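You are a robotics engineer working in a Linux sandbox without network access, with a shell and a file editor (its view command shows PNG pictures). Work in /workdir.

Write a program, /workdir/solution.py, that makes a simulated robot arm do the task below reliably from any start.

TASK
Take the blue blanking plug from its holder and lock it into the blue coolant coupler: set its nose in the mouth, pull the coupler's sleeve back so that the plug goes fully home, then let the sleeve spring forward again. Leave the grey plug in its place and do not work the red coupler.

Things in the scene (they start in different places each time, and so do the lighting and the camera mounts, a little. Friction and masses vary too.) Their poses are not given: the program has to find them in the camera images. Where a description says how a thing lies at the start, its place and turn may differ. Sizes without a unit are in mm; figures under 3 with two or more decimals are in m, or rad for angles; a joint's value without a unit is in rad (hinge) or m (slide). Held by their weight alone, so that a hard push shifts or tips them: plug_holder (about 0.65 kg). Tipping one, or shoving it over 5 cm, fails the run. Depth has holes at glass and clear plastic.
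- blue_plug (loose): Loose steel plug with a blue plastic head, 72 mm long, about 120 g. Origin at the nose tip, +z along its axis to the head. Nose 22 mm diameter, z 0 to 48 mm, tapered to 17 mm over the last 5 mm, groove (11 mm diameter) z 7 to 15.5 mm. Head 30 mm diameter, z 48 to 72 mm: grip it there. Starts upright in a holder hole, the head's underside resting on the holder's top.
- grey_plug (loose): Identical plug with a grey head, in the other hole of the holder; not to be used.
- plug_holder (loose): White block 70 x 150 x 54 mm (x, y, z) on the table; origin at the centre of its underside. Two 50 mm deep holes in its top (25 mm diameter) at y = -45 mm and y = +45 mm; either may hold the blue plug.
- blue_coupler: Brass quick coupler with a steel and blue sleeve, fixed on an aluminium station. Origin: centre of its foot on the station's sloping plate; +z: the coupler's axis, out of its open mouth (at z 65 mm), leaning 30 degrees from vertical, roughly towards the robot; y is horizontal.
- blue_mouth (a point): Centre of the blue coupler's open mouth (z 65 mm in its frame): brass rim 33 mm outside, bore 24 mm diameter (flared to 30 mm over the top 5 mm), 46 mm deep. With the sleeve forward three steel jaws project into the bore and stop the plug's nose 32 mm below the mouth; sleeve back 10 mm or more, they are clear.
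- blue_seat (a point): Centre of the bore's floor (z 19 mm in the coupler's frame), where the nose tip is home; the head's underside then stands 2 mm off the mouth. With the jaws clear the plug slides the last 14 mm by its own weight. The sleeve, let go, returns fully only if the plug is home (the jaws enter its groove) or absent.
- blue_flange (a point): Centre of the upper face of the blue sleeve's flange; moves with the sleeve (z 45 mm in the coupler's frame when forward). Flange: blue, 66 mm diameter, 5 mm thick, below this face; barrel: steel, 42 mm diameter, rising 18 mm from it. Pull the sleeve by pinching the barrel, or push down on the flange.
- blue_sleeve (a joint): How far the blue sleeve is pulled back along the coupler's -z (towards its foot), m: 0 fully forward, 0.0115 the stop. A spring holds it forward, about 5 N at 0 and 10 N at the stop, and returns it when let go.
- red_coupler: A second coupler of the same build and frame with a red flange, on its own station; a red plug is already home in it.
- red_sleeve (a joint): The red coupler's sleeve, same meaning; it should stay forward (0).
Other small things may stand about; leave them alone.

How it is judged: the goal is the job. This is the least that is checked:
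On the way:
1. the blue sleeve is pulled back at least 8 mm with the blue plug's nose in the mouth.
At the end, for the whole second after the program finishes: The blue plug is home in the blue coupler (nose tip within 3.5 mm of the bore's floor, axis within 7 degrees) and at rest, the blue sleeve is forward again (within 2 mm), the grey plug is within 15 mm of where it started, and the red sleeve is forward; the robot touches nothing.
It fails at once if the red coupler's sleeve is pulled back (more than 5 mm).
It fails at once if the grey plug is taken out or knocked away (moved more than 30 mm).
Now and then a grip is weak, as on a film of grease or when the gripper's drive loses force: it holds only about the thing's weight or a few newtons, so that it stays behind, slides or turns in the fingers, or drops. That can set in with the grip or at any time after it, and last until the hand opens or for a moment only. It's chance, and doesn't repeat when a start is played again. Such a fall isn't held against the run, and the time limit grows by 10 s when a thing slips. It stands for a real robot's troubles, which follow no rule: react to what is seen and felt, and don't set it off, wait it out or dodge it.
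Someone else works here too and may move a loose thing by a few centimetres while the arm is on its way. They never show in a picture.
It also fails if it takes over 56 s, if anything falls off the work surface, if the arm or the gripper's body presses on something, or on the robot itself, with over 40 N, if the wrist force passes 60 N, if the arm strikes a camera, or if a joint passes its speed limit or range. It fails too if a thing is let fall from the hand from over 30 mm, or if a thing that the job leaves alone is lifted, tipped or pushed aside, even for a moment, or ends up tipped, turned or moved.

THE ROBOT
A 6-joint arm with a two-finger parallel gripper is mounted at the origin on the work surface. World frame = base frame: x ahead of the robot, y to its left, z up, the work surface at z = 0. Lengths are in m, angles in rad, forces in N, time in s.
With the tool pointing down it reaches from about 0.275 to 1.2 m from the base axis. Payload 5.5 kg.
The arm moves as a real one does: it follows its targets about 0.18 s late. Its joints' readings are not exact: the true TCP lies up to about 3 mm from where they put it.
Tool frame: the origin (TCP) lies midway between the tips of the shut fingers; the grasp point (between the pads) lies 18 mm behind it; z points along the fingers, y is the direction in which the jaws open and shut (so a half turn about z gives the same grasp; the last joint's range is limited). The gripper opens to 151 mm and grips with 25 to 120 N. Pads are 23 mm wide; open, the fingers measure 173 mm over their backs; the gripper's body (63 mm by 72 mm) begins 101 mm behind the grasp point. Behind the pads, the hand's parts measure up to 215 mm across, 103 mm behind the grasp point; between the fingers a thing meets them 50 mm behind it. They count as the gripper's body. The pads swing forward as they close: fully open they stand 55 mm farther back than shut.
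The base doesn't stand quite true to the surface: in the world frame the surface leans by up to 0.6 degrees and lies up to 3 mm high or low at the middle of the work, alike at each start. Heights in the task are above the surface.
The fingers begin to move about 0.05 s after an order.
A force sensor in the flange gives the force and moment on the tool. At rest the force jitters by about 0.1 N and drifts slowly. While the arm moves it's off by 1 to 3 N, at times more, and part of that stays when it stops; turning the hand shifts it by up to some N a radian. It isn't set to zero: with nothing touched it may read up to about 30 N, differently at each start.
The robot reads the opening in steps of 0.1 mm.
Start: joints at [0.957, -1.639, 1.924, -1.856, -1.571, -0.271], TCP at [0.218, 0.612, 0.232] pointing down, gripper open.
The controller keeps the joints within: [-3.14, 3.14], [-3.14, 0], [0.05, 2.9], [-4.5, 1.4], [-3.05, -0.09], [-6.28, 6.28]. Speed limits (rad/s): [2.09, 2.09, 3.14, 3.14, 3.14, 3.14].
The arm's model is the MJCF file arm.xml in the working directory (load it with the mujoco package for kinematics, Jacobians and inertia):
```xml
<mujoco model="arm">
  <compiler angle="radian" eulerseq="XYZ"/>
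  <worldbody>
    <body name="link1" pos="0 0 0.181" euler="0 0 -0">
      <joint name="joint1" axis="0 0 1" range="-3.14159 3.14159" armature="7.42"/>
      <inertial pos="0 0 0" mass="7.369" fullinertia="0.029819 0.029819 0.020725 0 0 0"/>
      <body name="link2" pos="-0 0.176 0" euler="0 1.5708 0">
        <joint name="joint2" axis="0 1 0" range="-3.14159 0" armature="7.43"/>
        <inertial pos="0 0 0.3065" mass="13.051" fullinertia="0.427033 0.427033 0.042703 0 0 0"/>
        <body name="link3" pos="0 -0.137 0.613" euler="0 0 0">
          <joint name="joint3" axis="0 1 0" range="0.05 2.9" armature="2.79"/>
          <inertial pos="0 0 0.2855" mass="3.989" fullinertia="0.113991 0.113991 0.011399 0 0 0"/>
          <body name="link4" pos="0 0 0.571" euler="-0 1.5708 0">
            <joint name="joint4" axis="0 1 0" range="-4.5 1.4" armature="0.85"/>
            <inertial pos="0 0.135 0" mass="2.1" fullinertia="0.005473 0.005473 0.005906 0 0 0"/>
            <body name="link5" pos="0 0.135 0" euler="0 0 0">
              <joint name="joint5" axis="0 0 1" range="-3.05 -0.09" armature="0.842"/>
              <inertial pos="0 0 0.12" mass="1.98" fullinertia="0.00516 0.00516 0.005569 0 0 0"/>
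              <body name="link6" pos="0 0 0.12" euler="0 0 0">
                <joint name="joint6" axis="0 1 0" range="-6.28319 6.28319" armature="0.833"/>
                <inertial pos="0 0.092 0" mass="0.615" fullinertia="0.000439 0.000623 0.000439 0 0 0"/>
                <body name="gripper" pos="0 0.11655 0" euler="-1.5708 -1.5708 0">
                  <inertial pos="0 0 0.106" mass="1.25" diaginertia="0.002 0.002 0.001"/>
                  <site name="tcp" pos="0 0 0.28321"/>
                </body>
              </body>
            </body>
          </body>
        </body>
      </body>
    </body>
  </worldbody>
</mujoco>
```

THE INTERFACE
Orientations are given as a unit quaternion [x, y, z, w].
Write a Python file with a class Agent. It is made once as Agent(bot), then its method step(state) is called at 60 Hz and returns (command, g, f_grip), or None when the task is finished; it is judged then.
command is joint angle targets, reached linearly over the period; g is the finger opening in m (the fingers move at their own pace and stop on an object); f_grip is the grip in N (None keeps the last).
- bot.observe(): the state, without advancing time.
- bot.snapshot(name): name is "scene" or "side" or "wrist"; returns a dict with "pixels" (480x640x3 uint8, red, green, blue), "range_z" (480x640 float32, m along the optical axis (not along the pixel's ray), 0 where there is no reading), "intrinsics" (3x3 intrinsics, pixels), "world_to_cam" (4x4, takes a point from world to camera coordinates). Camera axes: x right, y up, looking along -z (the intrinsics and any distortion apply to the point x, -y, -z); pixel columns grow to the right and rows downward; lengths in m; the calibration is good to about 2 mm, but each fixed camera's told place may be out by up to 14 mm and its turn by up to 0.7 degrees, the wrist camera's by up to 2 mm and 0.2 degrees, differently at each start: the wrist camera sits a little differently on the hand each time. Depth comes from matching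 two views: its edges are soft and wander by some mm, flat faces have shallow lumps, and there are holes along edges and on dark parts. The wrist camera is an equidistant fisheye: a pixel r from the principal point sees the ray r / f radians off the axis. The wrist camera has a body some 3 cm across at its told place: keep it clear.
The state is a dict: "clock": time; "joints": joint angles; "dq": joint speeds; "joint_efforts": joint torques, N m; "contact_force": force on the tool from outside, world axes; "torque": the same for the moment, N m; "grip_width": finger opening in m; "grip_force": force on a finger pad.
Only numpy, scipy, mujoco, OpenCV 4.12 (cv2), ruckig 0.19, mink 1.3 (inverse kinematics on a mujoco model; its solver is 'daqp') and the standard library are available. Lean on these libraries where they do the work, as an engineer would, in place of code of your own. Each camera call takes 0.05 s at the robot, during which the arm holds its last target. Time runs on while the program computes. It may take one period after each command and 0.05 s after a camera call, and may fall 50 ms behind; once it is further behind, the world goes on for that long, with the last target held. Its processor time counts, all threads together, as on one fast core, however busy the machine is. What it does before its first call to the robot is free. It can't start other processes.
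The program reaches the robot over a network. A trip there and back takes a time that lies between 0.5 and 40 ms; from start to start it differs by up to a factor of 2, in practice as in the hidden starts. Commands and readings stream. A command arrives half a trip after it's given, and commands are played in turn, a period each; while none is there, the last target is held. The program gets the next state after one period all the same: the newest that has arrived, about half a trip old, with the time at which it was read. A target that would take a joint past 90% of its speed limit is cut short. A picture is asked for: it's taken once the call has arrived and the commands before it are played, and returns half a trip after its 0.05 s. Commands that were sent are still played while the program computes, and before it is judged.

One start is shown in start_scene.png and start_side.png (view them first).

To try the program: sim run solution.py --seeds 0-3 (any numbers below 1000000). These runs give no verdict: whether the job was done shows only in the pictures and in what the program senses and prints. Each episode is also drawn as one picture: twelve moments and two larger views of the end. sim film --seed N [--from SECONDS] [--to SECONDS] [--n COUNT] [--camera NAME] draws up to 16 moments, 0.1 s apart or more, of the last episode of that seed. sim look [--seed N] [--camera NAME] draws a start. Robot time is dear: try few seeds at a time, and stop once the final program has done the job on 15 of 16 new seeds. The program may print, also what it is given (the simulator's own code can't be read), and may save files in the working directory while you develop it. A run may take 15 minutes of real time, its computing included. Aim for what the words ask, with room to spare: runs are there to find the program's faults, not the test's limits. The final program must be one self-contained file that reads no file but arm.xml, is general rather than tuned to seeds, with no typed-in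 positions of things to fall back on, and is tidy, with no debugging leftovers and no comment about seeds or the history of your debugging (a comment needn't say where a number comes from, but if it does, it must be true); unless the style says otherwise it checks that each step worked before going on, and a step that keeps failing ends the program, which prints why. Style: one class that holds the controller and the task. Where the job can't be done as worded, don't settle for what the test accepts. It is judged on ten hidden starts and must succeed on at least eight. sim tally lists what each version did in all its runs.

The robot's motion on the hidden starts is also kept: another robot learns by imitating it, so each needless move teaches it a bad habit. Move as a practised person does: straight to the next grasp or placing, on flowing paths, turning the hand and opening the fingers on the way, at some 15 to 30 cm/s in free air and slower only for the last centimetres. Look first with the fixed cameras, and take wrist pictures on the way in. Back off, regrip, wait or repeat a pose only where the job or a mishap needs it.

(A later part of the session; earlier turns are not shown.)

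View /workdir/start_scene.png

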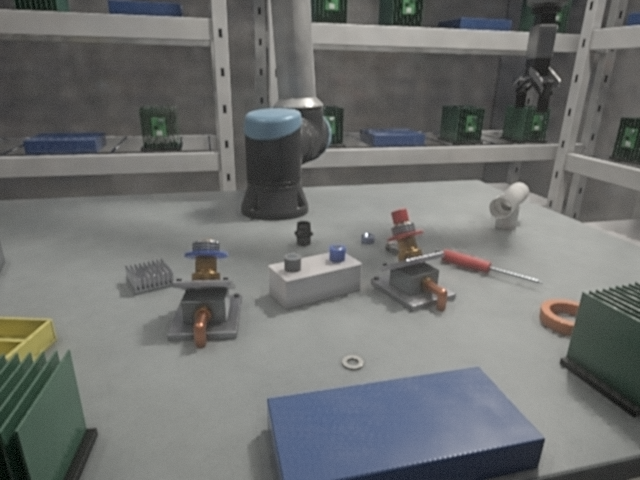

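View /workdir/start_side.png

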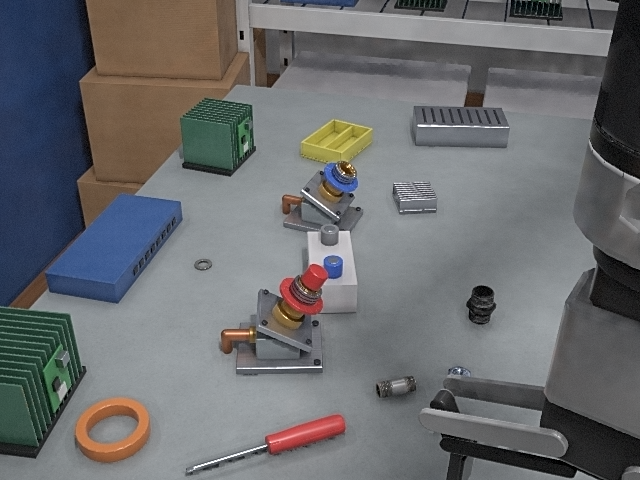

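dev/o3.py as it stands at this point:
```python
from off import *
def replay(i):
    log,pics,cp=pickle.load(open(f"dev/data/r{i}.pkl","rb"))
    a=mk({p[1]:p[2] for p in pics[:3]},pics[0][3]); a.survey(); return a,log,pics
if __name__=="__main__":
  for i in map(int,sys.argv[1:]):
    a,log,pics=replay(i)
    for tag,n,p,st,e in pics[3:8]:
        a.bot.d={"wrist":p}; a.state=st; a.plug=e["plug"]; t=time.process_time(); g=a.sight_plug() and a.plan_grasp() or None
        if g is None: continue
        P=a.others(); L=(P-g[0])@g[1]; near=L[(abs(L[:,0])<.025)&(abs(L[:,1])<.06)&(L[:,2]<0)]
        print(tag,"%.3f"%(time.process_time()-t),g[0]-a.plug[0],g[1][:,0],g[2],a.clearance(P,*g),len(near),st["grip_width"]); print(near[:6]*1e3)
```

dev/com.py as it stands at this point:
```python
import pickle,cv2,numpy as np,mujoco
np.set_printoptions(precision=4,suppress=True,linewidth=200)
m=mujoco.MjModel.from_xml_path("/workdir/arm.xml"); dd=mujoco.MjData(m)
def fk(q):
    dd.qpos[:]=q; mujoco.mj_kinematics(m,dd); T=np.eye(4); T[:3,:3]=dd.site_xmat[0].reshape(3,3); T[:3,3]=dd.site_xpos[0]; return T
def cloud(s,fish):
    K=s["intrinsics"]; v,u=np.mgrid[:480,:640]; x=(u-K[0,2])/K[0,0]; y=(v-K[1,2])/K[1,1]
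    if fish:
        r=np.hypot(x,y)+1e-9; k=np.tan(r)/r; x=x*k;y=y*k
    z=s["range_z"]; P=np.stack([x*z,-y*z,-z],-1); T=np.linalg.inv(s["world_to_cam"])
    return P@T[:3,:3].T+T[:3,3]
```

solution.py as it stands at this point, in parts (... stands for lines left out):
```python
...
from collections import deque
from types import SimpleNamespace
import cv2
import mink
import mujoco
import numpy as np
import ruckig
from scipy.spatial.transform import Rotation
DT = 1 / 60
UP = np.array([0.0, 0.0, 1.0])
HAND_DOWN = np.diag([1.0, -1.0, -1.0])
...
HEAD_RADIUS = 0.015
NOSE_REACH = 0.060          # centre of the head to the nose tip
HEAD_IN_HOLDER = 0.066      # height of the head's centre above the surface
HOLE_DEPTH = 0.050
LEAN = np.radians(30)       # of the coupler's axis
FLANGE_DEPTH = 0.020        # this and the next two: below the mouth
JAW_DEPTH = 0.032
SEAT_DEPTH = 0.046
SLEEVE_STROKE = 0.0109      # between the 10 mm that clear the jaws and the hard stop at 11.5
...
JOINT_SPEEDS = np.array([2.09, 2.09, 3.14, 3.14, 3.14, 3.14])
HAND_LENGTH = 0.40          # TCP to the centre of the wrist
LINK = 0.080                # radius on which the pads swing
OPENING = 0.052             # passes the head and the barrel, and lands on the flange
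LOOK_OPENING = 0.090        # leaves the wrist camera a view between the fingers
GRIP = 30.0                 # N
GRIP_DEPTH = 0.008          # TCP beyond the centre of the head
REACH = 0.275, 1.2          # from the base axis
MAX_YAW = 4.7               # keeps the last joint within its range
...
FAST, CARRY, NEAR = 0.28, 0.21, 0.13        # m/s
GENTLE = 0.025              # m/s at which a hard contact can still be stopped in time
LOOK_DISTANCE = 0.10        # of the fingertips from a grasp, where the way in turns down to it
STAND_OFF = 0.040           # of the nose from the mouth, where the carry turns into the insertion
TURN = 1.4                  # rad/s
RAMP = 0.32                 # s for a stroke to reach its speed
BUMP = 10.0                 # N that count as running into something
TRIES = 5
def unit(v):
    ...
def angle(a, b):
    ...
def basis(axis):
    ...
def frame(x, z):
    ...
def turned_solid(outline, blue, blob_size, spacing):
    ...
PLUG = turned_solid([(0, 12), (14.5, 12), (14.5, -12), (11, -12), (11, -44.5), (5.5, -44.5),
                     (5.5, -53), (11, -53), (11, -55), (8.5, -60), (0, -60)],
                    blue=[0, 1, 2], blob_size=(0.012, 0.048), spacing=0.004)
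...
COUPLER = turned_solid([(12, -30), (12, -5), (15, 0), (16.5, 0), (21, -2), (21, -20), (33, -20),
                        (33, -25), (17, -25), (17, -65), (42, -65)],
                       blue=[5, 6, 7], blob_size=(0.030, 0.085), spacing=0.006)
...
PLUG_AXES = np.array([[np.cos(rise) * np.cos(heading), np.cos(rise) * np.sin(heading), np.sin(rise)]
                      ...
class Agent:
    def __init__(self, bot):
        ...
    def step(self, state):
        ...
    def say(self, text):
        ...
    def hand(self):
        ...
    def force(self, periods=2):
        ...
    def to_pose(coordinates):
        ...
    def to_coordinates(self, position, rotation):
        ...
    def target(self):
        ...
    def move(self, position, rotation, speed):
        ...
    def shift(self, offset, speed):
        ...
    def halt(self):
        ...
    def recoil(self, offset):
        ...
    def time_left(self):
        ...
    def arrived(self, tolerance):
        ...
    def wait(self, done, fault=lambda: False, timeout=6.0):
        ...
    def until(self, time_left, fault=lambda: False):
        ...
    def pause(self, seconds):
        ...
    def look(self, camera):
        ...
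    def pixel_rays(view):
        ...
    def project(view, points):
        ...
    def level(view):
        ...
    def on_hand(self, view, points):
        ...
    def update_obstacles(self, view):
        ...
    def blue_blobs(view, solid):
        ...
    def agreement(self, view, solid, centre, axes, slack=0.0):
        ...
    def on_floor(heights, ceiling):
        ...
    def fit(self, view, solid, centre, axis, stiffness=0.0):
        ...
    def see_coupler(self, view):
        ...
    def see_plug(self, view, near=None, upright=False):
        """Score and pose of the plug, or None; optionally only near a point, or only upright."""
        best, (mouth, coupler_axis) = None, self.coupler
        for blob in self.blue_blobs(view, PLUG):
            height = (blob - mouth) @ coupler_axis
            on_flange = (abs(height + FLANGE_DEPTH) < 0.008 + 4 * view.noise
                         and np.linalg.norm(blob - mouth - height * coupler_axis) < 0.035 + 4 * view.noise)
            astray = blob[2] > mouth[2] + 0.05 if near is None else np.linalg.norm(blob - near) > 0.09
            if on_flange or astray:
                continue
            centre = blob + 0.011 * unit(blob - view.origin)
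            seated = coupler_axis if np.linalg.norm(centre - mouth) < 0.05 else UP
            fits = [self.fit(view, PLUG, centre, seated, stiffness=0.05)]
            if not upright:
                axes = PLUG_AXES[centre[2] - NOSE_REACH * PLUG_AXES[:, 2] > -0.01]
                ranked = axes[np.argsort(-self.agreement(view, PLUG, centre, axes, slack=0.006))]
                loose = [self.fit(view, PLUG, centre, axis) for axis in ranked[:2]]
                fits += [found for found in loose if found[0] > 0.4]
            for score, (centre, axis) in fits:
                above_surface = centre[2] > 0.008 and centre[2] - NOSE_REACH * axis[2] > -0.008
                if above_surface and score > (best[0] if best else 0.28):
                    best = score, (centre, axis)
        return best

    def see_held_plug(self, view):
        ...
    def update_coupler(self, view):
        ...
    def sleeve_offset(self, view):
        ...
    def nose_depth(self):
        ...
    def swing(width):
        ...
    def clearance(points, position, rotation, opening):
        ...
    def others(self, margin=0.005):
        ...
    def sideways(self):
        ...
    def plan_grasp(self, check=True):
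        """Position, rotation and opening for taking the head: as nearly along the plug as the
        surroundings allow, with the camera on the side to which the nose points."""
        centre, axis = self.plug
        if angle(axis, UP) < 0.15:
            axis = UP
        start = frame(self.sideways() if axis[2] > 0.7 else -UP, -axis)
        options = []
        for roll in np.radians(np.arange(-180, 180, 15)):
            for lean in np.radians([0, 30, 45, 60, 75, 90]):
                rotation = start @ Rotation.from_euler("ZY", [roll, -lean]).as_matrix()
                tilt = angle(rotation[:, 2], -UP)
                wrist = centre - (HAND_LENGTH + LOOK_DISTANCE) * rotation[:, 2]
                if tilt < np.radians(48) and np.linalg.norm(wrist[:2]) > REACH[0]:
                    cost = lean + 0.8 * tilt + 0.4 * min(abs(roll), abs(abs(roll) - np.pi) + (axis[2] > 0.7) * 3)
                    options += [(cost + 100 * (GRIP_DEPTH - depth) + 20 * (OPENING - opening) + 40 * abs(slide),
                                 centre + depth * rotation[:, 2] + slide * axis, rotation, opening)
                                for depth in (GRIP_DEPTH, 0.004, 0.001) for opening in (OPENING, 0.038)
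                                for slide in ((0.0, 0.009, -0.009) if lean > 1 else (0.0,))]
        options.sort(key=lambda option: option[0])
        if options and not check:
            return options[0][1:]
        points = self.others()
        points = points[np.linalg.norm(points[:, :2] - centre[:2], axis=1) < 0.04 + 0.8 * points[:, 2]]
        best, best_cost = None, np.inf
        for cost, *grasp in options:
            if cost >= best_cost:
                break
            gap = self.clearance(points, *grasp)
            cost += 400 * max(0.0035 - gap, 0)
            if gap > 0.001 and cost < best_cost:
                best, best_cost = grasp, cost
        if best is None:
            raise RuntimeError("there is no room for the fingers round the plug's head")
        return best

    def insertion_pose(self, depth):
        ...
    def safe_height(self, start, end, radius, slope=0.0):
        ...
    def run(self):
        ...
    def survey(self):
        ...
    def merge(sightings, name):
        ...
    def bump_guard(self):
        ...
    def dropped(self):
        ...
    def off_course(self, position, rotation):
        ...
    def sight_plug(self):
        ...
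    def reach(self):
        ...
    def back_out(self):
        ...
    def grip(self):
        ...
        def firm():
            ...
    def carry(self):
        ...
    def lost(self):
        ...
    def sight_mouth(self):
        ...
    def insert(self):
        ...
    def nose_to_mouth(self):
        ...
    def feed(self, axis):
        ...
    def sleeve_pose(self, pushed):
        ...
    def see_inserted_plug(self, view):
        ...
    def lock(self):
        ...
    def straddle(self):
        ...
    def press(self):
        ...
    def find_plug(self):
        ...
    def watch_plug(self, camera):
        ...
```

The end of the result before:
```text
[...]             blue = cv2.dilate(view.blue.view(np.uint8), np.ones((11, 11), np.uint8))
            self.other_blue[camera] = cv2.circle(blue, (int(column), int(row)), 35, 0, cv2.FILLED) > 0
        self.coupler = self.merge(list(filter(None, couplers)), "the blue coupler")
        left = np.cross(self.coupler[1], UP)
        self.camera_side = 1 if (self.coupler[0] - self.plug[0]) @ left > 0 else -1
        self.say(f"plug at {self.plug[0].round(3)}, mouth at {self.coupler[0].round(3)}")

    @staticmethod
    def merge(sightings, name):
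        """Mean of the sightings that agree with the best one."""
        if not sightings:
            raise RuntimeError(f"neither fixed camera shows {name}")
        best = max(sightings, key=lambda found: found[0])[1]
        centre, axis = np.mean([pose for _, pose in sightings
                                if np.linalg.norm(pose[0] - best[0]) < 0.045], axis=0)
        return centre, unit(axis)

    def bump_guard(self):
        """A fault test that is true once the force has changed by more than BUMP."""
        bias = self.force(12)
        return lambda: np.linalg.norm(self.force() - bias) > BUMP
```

```bash
cd /workdir; python - <<'E'
s=open("solution.py").read()
def rep(a,b):
    global s
    assert s.count(a)==1,(s.count(a),a); s=s.replace(a,b)
rep("""                fits += [found for found in loose if found[0] > 0.4]
""","""                convincing = max(0.3 + 100 * view.noise, fits[0][0] + 40 * view.noise)
                fits += [found for found in loose if found[0] > convincing]
""")
rep("""                    cost = lean + 0.8 * tilt + 0.4 * min(abs(roll), abs(abs(roll) - np.pi) + (axis[2] > 0.7) * 3)
""","""                    cost = lean + 0.8 * tilt + 0.4 * abs(roll)
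""")
open("solution.py","w").write(s)
E
cd dev; cat > o6.py <<'E'
from o3 import *
for i in map(int,sys.argv[1:]):
    a,log,pics=replay(i)
    for tag,n,p,st,e in pics[3:]:
        if st["grip_width"]<.034 or float(tag)<5 or float(tag)>10: continue
        a.bot.d={n:p}; a.state=st; a.coupler=e["coupler"]; v=a.look(n); f=a.see_plug(v)
        r=""
        if f and n=="wrist":
            a.plug=f[1]; a.update_obstacles(v); t=time.process_time(); g=a.plan_grasp(); r="lean %.0f x.nose %.2f open %.3f t %.3f"%(np.degrees(S.angle(g[1][:,2],-f[1][1])),-g[1][:,0]@f[1][1],g[2],time.process_time()-t)
        print(i,tag,n,pr(f),r)
E
OMP_NUM_THREADS=1 python o6.py 41 24 26 29 42
```

```text
 0.00 s  plug at [ 0.507 -0.007  0.064], mouth at [0.584 0.178 0.115]
41 5.26 wrist None 
41 5.26 side 0.49 [500.1  -9.2  64.8] lean 0.4 az 94.6 
41 5.40 side 0.47 [499.8  -8.9  63.9] lean 0.3 az 89.7 
41 7.15 wrist 0.52 [511.8 -11.6  68.9] lean 0.1 az 136.5 lean 0 x.nose 0.00 open 0.052 t 0.007
41 9.02 wrist 0.51 [513.8  -9.2  67.6] lean 0.1 az -65.4 lean 0 x.nose -0.00 open 0.052 t 0.008
 0.00 s  plug at [0.449 0.054 0.065], mouth at [ 0.575 -0.177  0.116]
24 5.71 wrist 0.63 [524.3 -99.2  14.7] lean 83.4 az 123.5 lean 75 x.nose 0.97 open 0.052 t 0.007
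24 5.71 side 0.78 [524.2 -97.1  15. ] lean 86.3 az 125.7 
24 5.71 scene 0.73 [523.  -86.1  15.8] lean 84.0 az 127.2 
24 7.82 wrist 0.82 [521.7 -95.3  14.3] lean 84.1 az 124.7 lean 75 x.nose 0.97 open 0.052 t 0.007
24 8.67 wrist 0.92 [523.  -94.3  14.4] lean 83.9 az 124.4 lean 75 x.nose 0.97 open 0.052 t 0.008
 0.00 s  plug at [0.446 0.051 0.065], mouth at [0.581 0.174 0.115]
26 5.75 wrist 0.83 [534.  219.2  16.1] lean 84.0 az -74.4 lean 45 x.nose 0.71 open 0.052 t 0.012
26 5.88 wrist 0.81 [529.9 218.2  16.1] lean 84.2 az -72.7 lean 45 x.nose 0.71 open 0.052 t 0.008
26 6.00 wrist 0.81 [527.  217.2  16. ] lean 84.4 az -72.3 lean 45 x.nose 0.71 open 0.052 t 0.008
26 6.12 wrist 0.82 [526.8 217.1  16.1] lean 84.3 az -71.9 lean 45 x.nose 0.71 open 0.052 t 0.008
26 6.12 side 0.68 [522.1 217.8  15. ] lean 87.0 az -74.9 
26 6.12 scene None 
26 8.43 wrist 0.74 [527.9 220.8  16.3] lean 84.1 az -73.4 lean 45 x.nose 0.71 open 0.038 t 0.010
26 9.53 wrist 0.82 [528.1 221.3  15.8] lean 84.1 az -72.5 lean 60 x.nose 0.87 open 0.038 t 0.016
 0.00 s  plug at [0.553 0.073 0.065], mouth at [0.514 0.243 0.115]
29 5.64 wrist 0.57 [449.  131.4  17.1] lean 84.2 az 33.8 lean 45 x.nose 0.71 open 0.052 t 0.006
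29 5.77 wrist None 
29 5.77 side 0.81 [451.3 111.1  16.8] lean 81.9 az 43.5 
29 5.90 side 0.82 [453.4 107.5  15.5] lean 85.1 az 43.2 
29 6.72 wrist 0.87 [472.5  95.4  16.4] lean 84.1 az 51.4 lean 45 x.nose 0.71 open 0.052 t 0.007
29 7.87 wrist 0.82 [471.1  96.8  15.2] lean 84.3 az 51.1 lean 45 x.nose 0.71 open 0.038 t 0.011
 0.00 s  plug at [0.425 0.106 0.065], mouth at [0.616 0.088 0.115]
42 5.02 wrist 0.73 [362.2  89.2  65.2] lean 90.5 az 2.6 lean 60 x.nose 0.87 open 0.052 t 0.006
42 5.14 wrist 0.71 [361.7  85.5  63.3] lean 94.0 az 2.8 lean 60 x.nose 0.87 open 0.052 t 0.006
42 5.27 wrist None 
42 5.27 side None 
42 5.41 side 0.62 [361.   74.4  18.1] lean 140.2 az -55.6 
42 5.54 side 0.77 [356.3  55.   14.8] lean 86.6 az -58.2 
42 5.67 side 0.79 [350.1  40.7  14. ] lean 83.8 az -56.6 
42 5.81 side 0.81 [343.5  36.2  16.2] lean 81.9 az -54.6 
42 5.94 side 0.83 [336.6  31.4  16.1] lean 83.3 az -51.9 
42 6.08 side 0.85 [332.5  26.2  15.8] lean 81.3 az -47.4 
42 6.21 side 0.88 [330.7  24.3  15.7] lean 80.8 az -45.3 
42 6.94 wrist 0.87 [330.8  23.   16.6] lean 84.0 az -47.7 lean 90 x.nose 1.00 open 0.052 t 0.008
42 7.64 wrist 0.87 [330.2  23.5  15.7] lean 84.4 az -47.5 lean 90 x.nose 1.00 open 0.052 t 0.009
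```

```bash
cd /workdir; sed -i 's/start = frame(self.sideways() if axis\[2\] > 0.7 else -UP, -axis)/start = frame(self.sideways() if axis[2] > 0.7 else UP, -axis)/' solution.py; cd dev; OMP_NUM_THREADS=1 python o6.py 26 29 | grep x.nose; cd ..; awk 'length>115' solution.py; sim run solution.py --seeds 100-107
```

```text
26 5.75 wrist 0.83 [534.  219.2  16.1] lean 84.0 az -74.4 lean 45 x.nose 0.71 open 0.052 t 0.009
26 5.88 wrist 0.81 [529.9 218.2  16.1] lean 84.2 az -72.7 lean 45 x.nose 0.71 open 0.052 t 0.007
26 6.00 wrist 0.81 [527.  217.2  16. ] lean 84.4 az -72.3 lean 45 x.nose 0.71 open 0.052 t 0.007
26 6.12 wrist 0.82 [526.8 217.1  16.1] lean 84.3 az -71.9 lean 45 x.nose 0.71 open 0.052 t 0.006
26 8.43 wrist 0.74 [527.9 220.8  16.3] lean 84.1 az -73.4 lean 45 x.nose 0.71 open 0.038 t 0.008
26 9.53 wrist 0.82 [528.1 221.3  15.8] lean 84.1 az -72.5 lean 60 x.nose 0.87 open 0.038 t 0.011
29 5.64 wrist 0.57 [449.  131.4  17.1] lean 84.2 az 33.8 lean 60 x.nose 0.87 open 0.052 t 0.006
29 6.72 wrist 0.87 [472.5  95.4  16.4] lean 84.1 az 51.4 lean 45 x.nose 0.71 open 0.052 t 0.007
29 7.87 wrist 0.82 [471.1  96.8  15.2] lean 84.3 az 51.1 lean 45 x.nose 0.71 open 0.038 t 0.008
seed 100: ran (11.26 s)
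  peaks (forces smoothed over 0.04 s; joint_speed as a share of its limit): {'wrist_N': 11.1, 'joint_speed': 0.29}
  printed:
     0.00 s  plug at [0.501 0.095 0.066], mouth at [0.672 0.182 0.116]
     3.84 s  plug gripped at [0.498 0.092 0.065]
     7.13 s  plug set in the mouth
     8.92 s  sleeve held back with 9 N, plug home
     9.88 s  locked: nose 45.7 mm deep, sleeve -0.1 mm back
seed 101: ran (11.94 s)
  peaks (forces smoothed over 0.04 s; joint_speed as a share of its limit): {'wrist_N': 12.76, 'joint_speed': 0.3}
  printed:
     0.00 s  plug at [0.498 0.007 0.066], mouth at [ 0.643 -0.229  0.117]
     4.09 s  plug gripped at [0.497 0.002 0.065]
     7.85 s  plug set in the mouth
     9.62 s  sleeve held back with 9 N, plug home
    10.58 s  locked: nose 45.6 mm deep, sleeve -0.1 mm back
seed 102: ran (11.44 s)
  peaks (forces smoothed over 0.04 s; joint_speed as a share of its limit): {'wrist_N': 10.17, 'joint_speed': 0.35}
  printed:
     0.00 s  plug at [0.42  0.005 0.064], mouth at [0.535 0.159 0.115]
     4.02 s  plug gripped at [0.424 0.013 0.063]
     7.38 s  plug set in the mouth
     9.12 s  sleeve held back with 9 N, plug home
    10.07 s  locked: nose 45.7 mm deep, sleeve -0.1 mm back
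seed 103: ran (12.29 s)
  peaks (forces smoothed over 0.04 s; joint_speed as a share of its limit): {'wrist_N': 11.86, 'joint_speed': 0.35}
  printed:
     0.00 s  plug at [ 0.518 -0.024  0.066], mouth at [ 0.553 -0.295  0.115]
     4.24 s  plug gripped at [ 0.524 -0.026  0.065]
     8.14 s  plug set in the mouth
     9.94 s  sleeve held back with 9 N, plug home
    10.92 s  locked: nose 45.6 mm deep, sleeve -0.3 mm back
seed 104: ran (11.34 s)
  peaks (forces smoothed over 0.04 s; joint_speed as a share of its limit): {'wrist_N': 10.09, 'joint_speed': 0.32}
  printed:
     0.00 s  plug at [0.465 0.016 0.065], mouth at [0.633 0.082 0.114]
     4.02 s  plug gripped at [0.47  0.006 0.065]
     7.25 s  plug set in the mouth
     9.01 s  sleeve held back with 9 N, plug home
     9.97 s  locked: nose 45.6 mm deep, sleeve -0.1 mm back
seed 105: ran (10.85 s)
  peaks (forces smoothed over 0.04 s; joint_speed as a share of its limit): {'wrist_N': 12.73, 'joint_speed': 0.4}
  printed:
     0.00 s  plug at [0.484 0.129 0.065], mouth at [0.617 0.153 0.115]
     3.68 s  plug gripped at [0.497 0.135 0.067]
     6.72 s  plug set in the mouth
     8.52 s  sleeve held back with 8 N, plug home
     9.49 s  locked: nose 45.8 mm deep, sleeve -0.2 mm back
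seed 106: ran (11.87 s)
  peaks (forces smoothed over 0.04 s; joint_speed as a share of its limit): {'wrist_N': 11.85, 'joint_speed': 0.28}
  printed:
     0.00 s  plug at [0.512 0.132 0.065], mouth at [ 0.619 -0.176  0.117]
     3.69 s  plug gripped at [0.517 0.128 0.067]
     7.71 s  plug set in the mouth
     9.53 s  sleeve held back with 9 N, plug home
    10.51 s  locked: nose 45.8 mm deep, sleeve -0.2 mm back
seed 107: ran (12.52 s)
  peaks (forces smoothed over 0.04 s; joint_speed as a share of its limit): {'wrist_N': 9.85, 'joint_speed': 0.33}
  printed:
     0.00 s  plug at [ 0.476 -0.08   0.066], mouth at [0.564 0.243 0.116]
     4.36 s  plug gripped at [ 0.474 -0.083  0.064]
     8.42 s  plug set in the mouth
    10.20 s  sleeve held back with 8 N, plug home
    11.16 s  locked: nose 45.6 mm deep, sleeve -0.1 mm back
seed 100 drawn, picture: /workdir/pics/film_63_100.png
seed 101 drawn, picture: /workdir/pics/film_63_101.png
seed 102 drawn, picture: /workdir/pics/film_63_102.png
seed 103 drawn, picture: /workdir/pics/film_63_103.png
seed 104 drawn, picture: /workdir/pics/film_63_104.png
seed 105 drawn, picture: /workdir/pics/film_63_105.png
seed 106 drawn, picture: /workdir/pics/film_63_106.png
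seed 107 drawn, picture: /workdir/pics/film_63_107.png
8 run
```

```bash
cd /workdir; sim run solution.py --seeds 108-115; python - <<'E'
import cv2,glob,numpy as np
ims=[]
for s in range(100,116):
    im=cv2.imread(sorted(glob.glob(f"pics/film_*_{s}.png"))[-1]); c=im[675:,600:][60:400,60:480].copy(); cv2.putText(c,str(s),(5,25),0,.8,(0,255,255),2); ims.append(c)
cv2.imwrite("dev/d.png",np.vstack([np.hstack(ims[i:i+4]) for i in range(0,16,4)]))
E
```

View /workdir/dev/d.png

```text
seed 108: ran (12.19 s)
  peaks (forces smoothed over 0.04 s; joint_speed as a share of its limit): {'wrist_N': 10.03, 'joint_speed': 0.32}
  printed:
     0.00 s  plug at [ 0.518 -0.131  0.067], mouth at [0.624 0.061 0.115]
     4.59 s  plug gripped at [ 0.523 -0.135  0.064]
     8.10 s  plug set in the mouth
     9.87 s  sleeve held back with 8 N, plug home
    10.82 s  locked: nose 45.7 mm deep, sleeve -0.1 mm back
seed 109: ran (11.8 s)
  peaks (forces smoothed over 0.04 s; joint_speed as a share of its limit): {'wrist_N': 13.71, 'joint_speed': 0.41}
  printed:
     0.00 s  plug at [ 0.53  -0.024  0.066], mouth at [ 0.535 -0.209  0.118]
     4.28 s  plug gripped at [ 0.531 -0.036  0.065]
     7.66 s  plug set in the mouth
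     9.46 s  sleeve held back with 9 N, plug home
    10.43 s  locked: nose 45.8 mm deep, sleeve -0.1 mm back
seed 110: ran (11.76 s)
  peaks (forces smoothed over 0.04 s; joint_speed as a share of its limit): {'wrist_N': 12.78, 'joint_speed': 0.33}
  printed:
     0.00 s  plug at [ 0.557 -0.111  0.065], mouth at [ 0.65  -0.192  0.117]
     4.57 s  plug gripped at [ 0.561 -0.114  0.066]
     7.62 s  plug set in the mouth
     9.42 s  sleeve held back with 9 N, plug home
    10.40 s  locked: nose 45.8 mm deep, sleeve -0.1 mm back
seed 111: ran (11.71 s)
  peaks (forces smoothed over 0.04 s; joint_speed as a share of its limit): {'wrist_N': 9.84, 'joint_speed': 0.32}
  printed:
     0.00 s  plug at [ 0.573 -0.077  0.066], mouth at [0.604 0.045 0.115]
     4.46 s  plug gripped at [ 0.579 -0.075  0.066]
     7.59 s  plug set in the mouth
     9.38 s  sleeve held back with 9 N, plug home
    10.34 s  locked: nose 45.8 mm deep, sleeve -0.2 mm back
seed 112: ran (12.11 s)
  peaks (forces smoothed over 0.04 s; joint_speed as a share of its limit): {'wrist_N': 11.82, 'joint_speed': 0.27}
  printed:
     0.00 s  plug at [ 0.622 -0.024  0.066], mouth at [0.637 0.182 0.115]
     4.41 s  plug gripped at [ 0.629 -0.02   0.066]
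     7.99 s  plug set in the mouth
     9.78 s  sleeve held back with 9 N, plug home
    10.74 s  locked: nose 45.8 mm deep, sleeve -0.1 mm back
seed 113: ran (13.8 s)
  peaks (forces smoothed over 0.04 s; joint_speed as a share of its limit): {'wrist_N': 16.3, 'joint_speed': 0.33}
  printed:
     0.00 s  plug at [0.473 0.111 0.064], mouth at [0.577 0.006 0.115]
     3.69 s  plug gripped at [0.474 0.108 0.065]
     4.47 s  the plug slipped out of the fingers
     4.85 s  plug found at [0.471 0.108 0.065], axis [0. 0. 1.]
     6.59 s  plug gripped at [0.472 0.109 0.065]
     9.71 s  plug set in the mouth
    11.48 s  sleeve held back with 8 N, plug home
    12.44 s  locked: nose 45.8 mm deep, sleeve -0.1 mm back
seed 114: ran (11.46 s)
  peaks (forces smoothed over 0.04 s; joint_speed as a share of its limit): {'wrist_N': 13.68, 'joint_speed': 0.43}
  printed:
     0.00 s  plug at [0.44  0.061 0.066], mouth at [ 0.517 -0.142  0.117]
     3.84 s  plug gripped at [0.442 0.058 0.064]
     7.38 s  plug set in the mouth
     9.13 s  sleeve held back with 8 N, plug home
    10.09 s  locked: nose 45.6 mm deep, sleeve -0.2 mm back
seed 115: ran (11.7 s)
  peaks (forces smoothed over 0.04 s; joint_speed as a share of its limit): {'wrist_N': 11.97, 'joint_speed': 0.33}
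  printed:
     0.00 s  plug at [ 0.467 -0.059  0.066], mouth at [ 0.655 -0.127  0.118]
     4.30 s  plug gripped at [ 0.466 -0.051  0.063]
     7.62 s  plug set in the mouth
     9.37 s  sleeve held back with 9 N, plug home
    10.33 s  locked: nose 45.7 mm deep, sleeve -0.2 mm back
seed 108 drawn, picture: /workdir/pics/film_71_108.png
seed 109 drawn, picture: /workdir/pics/film_71_109.png
seed 110 drawn, picture: /workdir/pics/film_71_110.png
seed 111 drawn, picture: /workdir/pics/film_71_111.png
seed 112 drawn, picture: /workdir/pics/film_71_112.png
seed 113 drawn, picture: /workdir/pics/film_71_113.png
seed 114 drawn, picture: /workdir/pics/film_71_114.png
seed 115 drawn, picture: /workdir/pics/film_71_115.png
8 run
```

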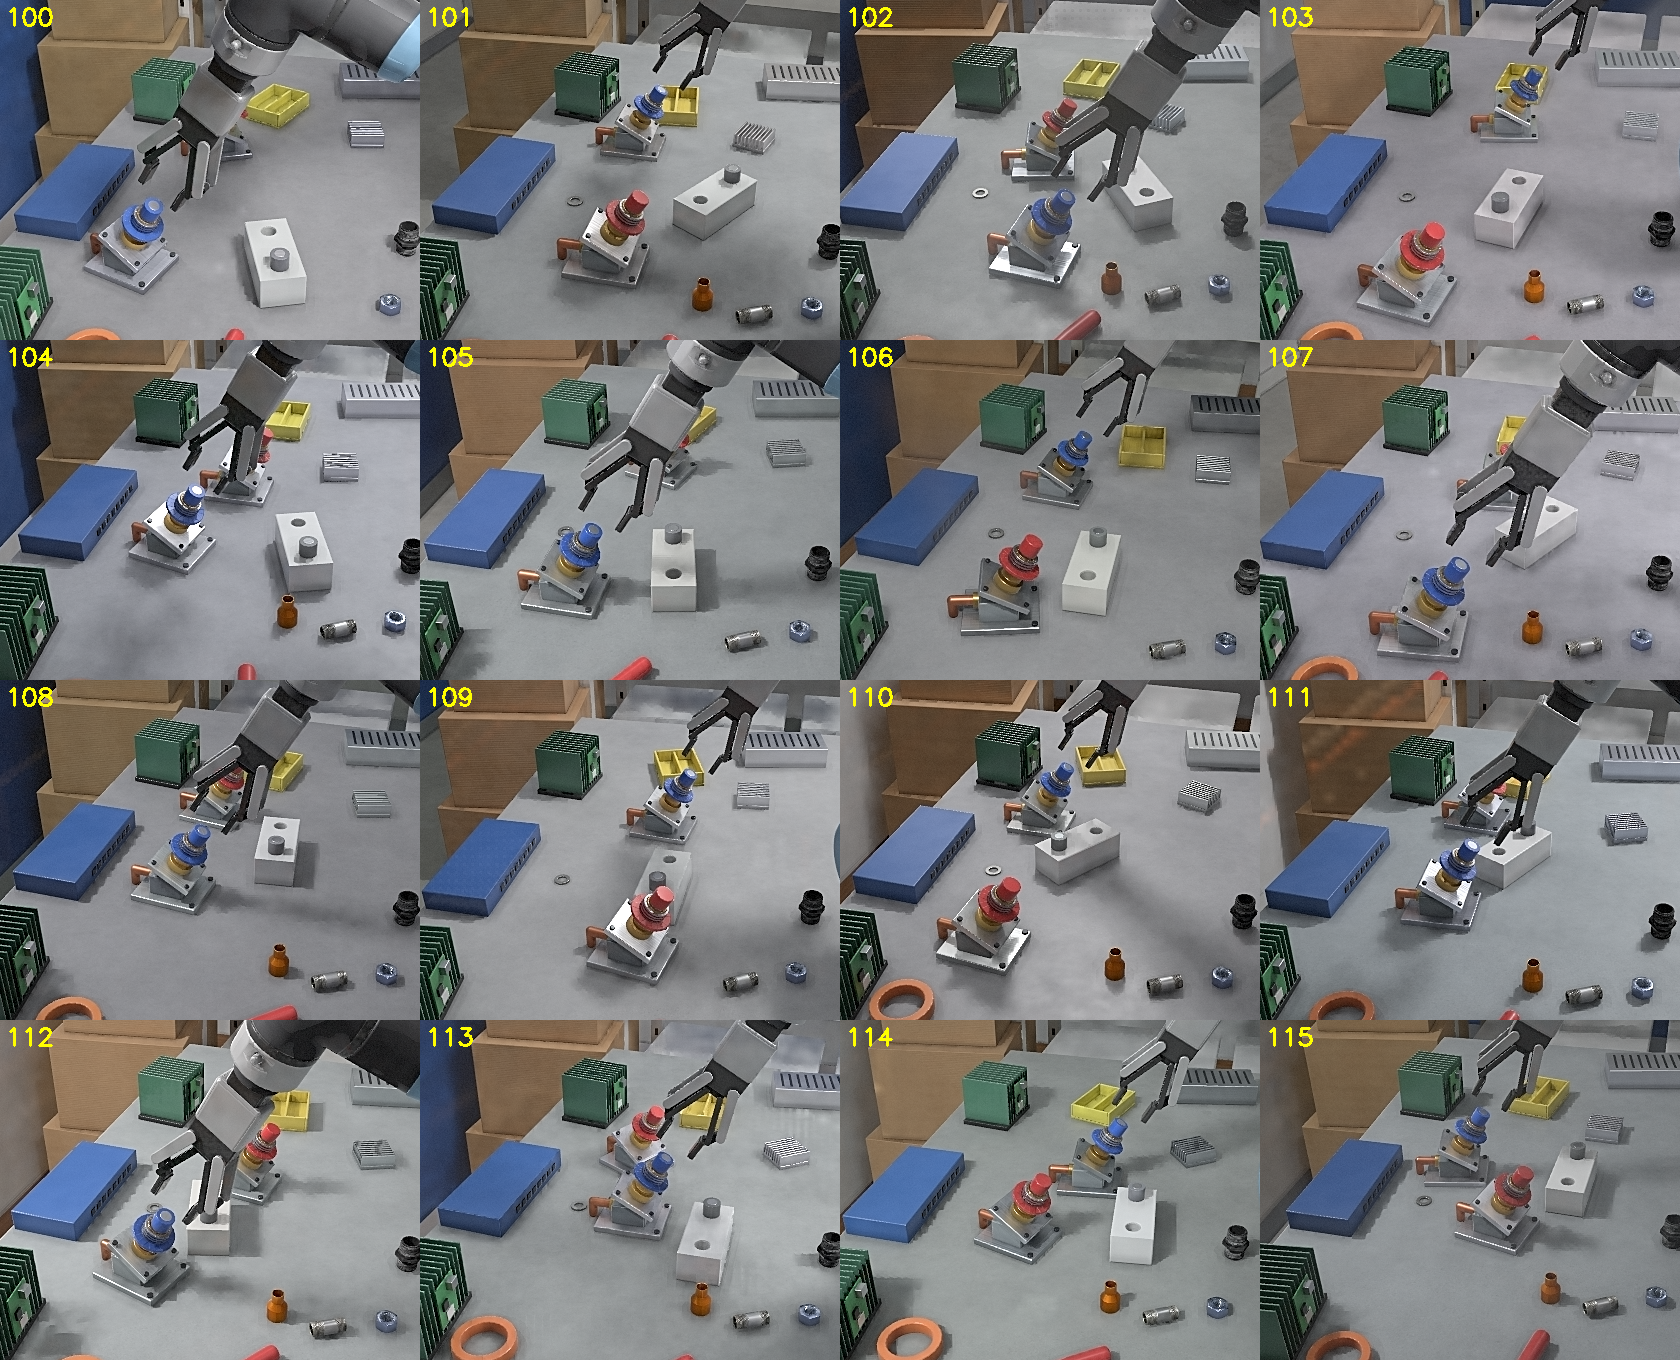

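```bash
cd /workdir; sim tally solution.py; sim tally | tail -25; grep -n -i "seed\|debug\|pickle\|open(" solution.py; wc -l solution.py
```

```text
version 1, dev/grab.py: 14 runs, on seeds 0-13; peak wrist force 0 N, highest fall 0 mm, largest shift of a thing to be left alone 0 mm
version 2, dev/explore.py: 2 runs, on seeds 3-4; peak wrist force 8 N, highest fall 0 mm, largest shift of a thing to be left alone 0 mm
version 3, dev/logged.py: 2 runs, on seeds 3-4; peak wrist force 31 N, highest fall 2 mm, largest shift of a thing to be left alone 1 mm
version 4, dev/logged.py: 6 runs, on seeds 4-9; peak wrist force 15 N, highest fall 2 mm, largest shift of a thing to be left alone 2 mm
version 5, dev/logged.py: 6 runs, on seeds 10-15; peak wrist force 16 N, highest fall 3 mm, largest shift of a thing to be left alone 4 mm
version 6, dev/logged.py: 4 runs, on seeds 20-23; peak wrist force 28 N, highest fall 90 mm, largest shift of a thing to be left alone 4 mm
version 7, dev/logged.py: 6 runs, on seeds 24-29; peak wrist force 13 N, highest fall 122 mm, largest shift of a thing to be left alone 19 mm
version 8, dev/logged.py: 4 runs, on seeds 30-33; peak wrist force 48 N, highest fall 2 mm, largest shift of a thing to be left alone 1 mm
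version 9, dev/logged.py: 2 runs, on seeds 31,33; peak wrist force 28 N, highest fall 1 mm, largest shift of a thing to be left alone 1 mm
version 10, dev/logged.py: 6 runs, on seeds 40-45; peak wrist force 61 N, highest fall 41 mm, largest shift of a thing to be left alone 1 mm
version 11, dev/logged.py: 3 runs, on seeds 40-41,43; peak wrist force 26 N, highest fall 29 mm, largest shift of a thing to be left alone 1 mm
version 12, solution.py as it stands: 16 runs, on seeds 100-115; peak wrist force 16 N, highest fall 25 mm, largest shift of a thing to be left alone 3 mm
version 1, dev/grab.py: 14 runs, on seeds 0-13; peak wrist force 0 N, highest fall 0 mm, largest shift of a thing to be left alone 0 mm
version 2, dev/explore.py: 2 runs, on seeds 3-4; peak wrist force 8 N, highest fall 0 mm, largest shift of a thing to be left alone 0 mm
version 3, dev/logged.py: 2 runs, on seeds 3-4; peak wrist force 31 N, highest fall 2 mm, largest shift of a thing to be left alone 1 mm
version 4, dev/logged.py: 6 runs, on seeds 4-9; peak wrist force 15 N, highest fall 2 mm, largest shift of a thing to be left alone 2 mm
version 5, dev/logged.py: 6 runs, on seeds 10-15; peak wrist force 16 N, highest fall 3 mm, largest shift of a thing to be left alone 4 mm
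version 6, dev/logged.py: 4 runs, on seeds 20-23; peak wrist force 28 N, highest fall 90 mm, largest shift of a thing to be left alone 4 mm
version 7, dev/logged.py: 6 runs, on seeds 24-29; peak wrist force 13 N, highest fall 122 mm, largest shift of a thing to be left alone 19 mm
version 8, dev/logged.py: 4 runs, on seeds 30-33; peak wrist force 48 N, highest fall 2 mm, largest shift of a thing to be left alone 1 mm
version 9, dev/logged.py: 2 runs, on seeds 31,33; peak wrist force 28 N, highest fall 1 mm, largest shift of a thing to be left alone 1 mm
version 10, dev/logged.py: 6 runs, on seeds 40-45; peak wrist force 61 N, highest fall 41 mm, largest shift of a thing to be left alone 1 mm
version 11, dev/logged.py: 3 runs, on seeds 40-41,43; peak wrist force 26 N, highest fall 29 mm, largest shift of a thing to be left alone 1 mm
version 12, solution.py as it stands: 16 runs, on seeds 100-115; peak wrist force 16 N, highest fall 25 mm, largest shift of a thing to be left alone 3 mm
945 solution.py
```

```bash
cd /workdir/dev; cat > sh.py <<'E'
from com import *
import glob
rows=[]
for s in range(24,30):
    log,pics,_=pickle.load(open(f"data/r{s}.pkl","rb")); side=[p[2]["pixels"][:,:,::-1] for p in pics if p[1]=="side"]
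    end=cv2.resize(cv2.imread(glob.glob(f"../pics/film_40_{s}.png")[0])[675:,600:],(640,480))
    g=lambda x:cv2.GaussianBlur(cv2.cvtColor(np.ascontiguousarray(x),cv2.COLOR_BGR2GRAY),(3,3),0)
    mix=lambda a,b:np.dstack([g(a),g(a),g(b)])[130:460,80:560]
    rows.append(np.hstack([mix(side[0],side[-1]),mix(side[-1],end)]))
cv2.imwrite("d.png",np.vstack([np.hstack(rows[i:i+2]) for i in (0,2,4)]))
E
python sh.py
```

View /workdir/dev/d.png

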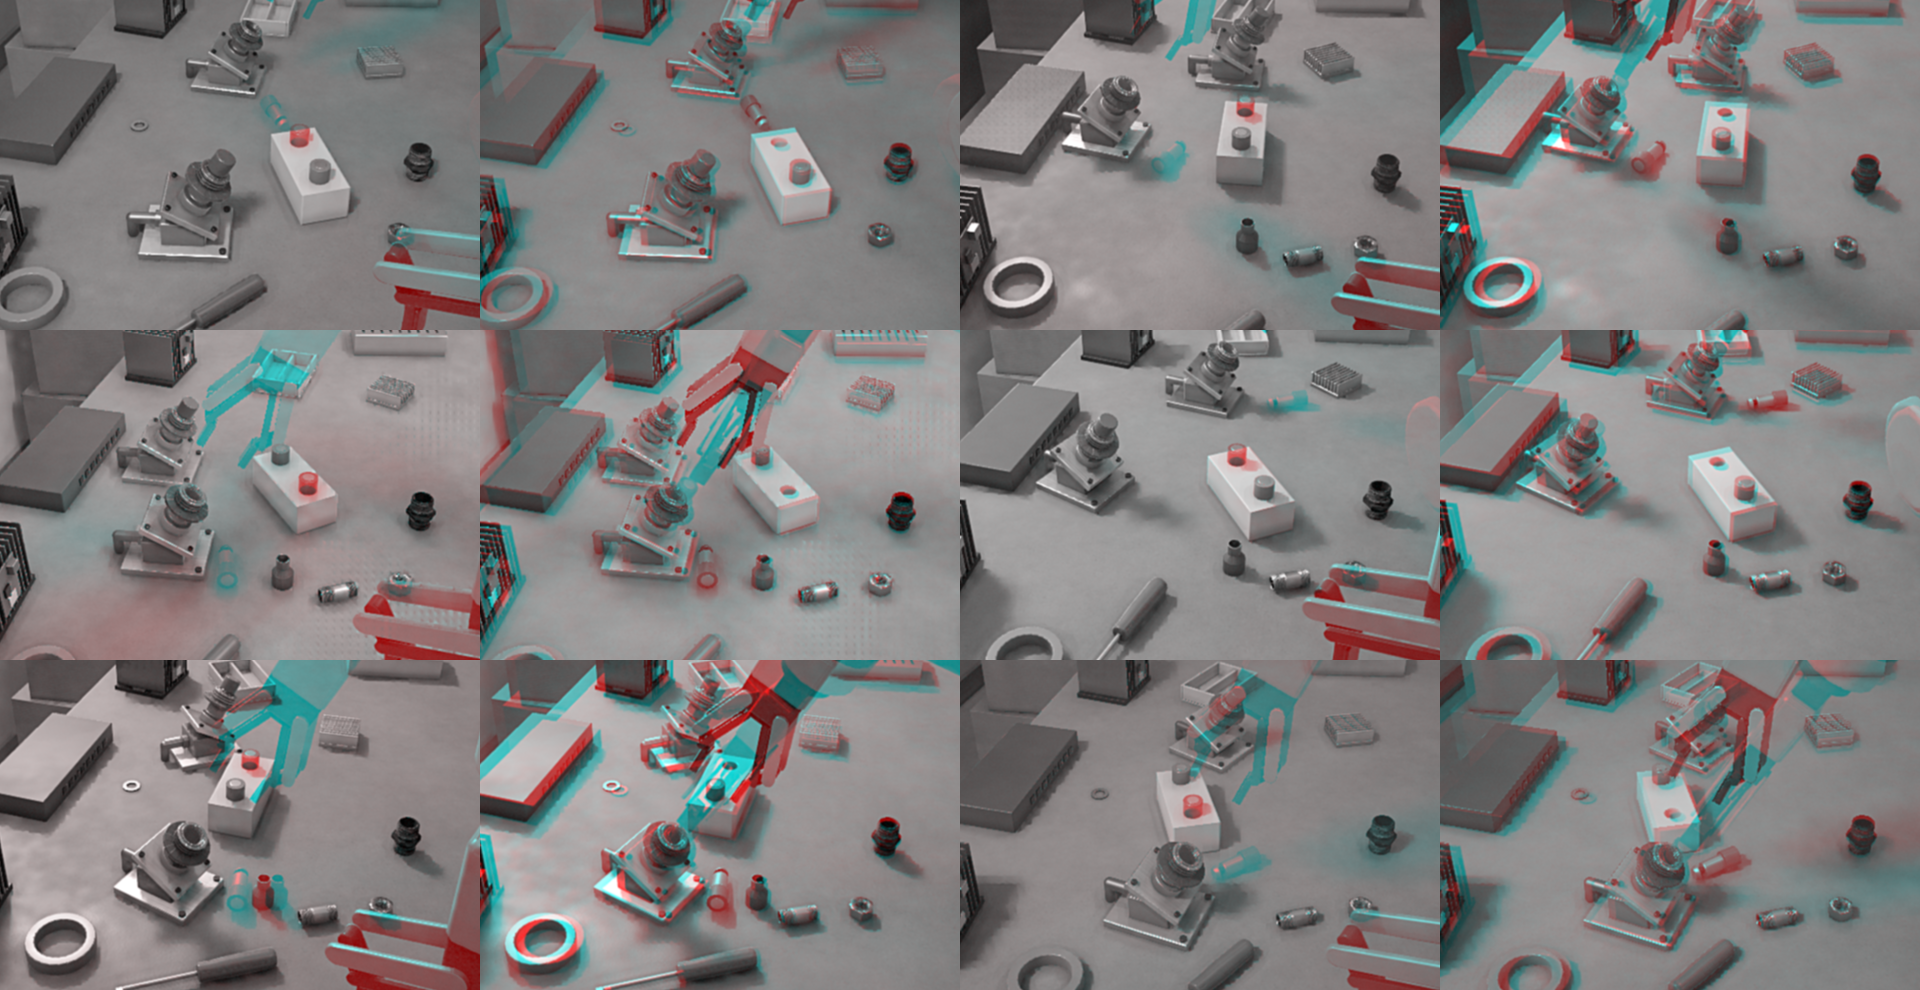

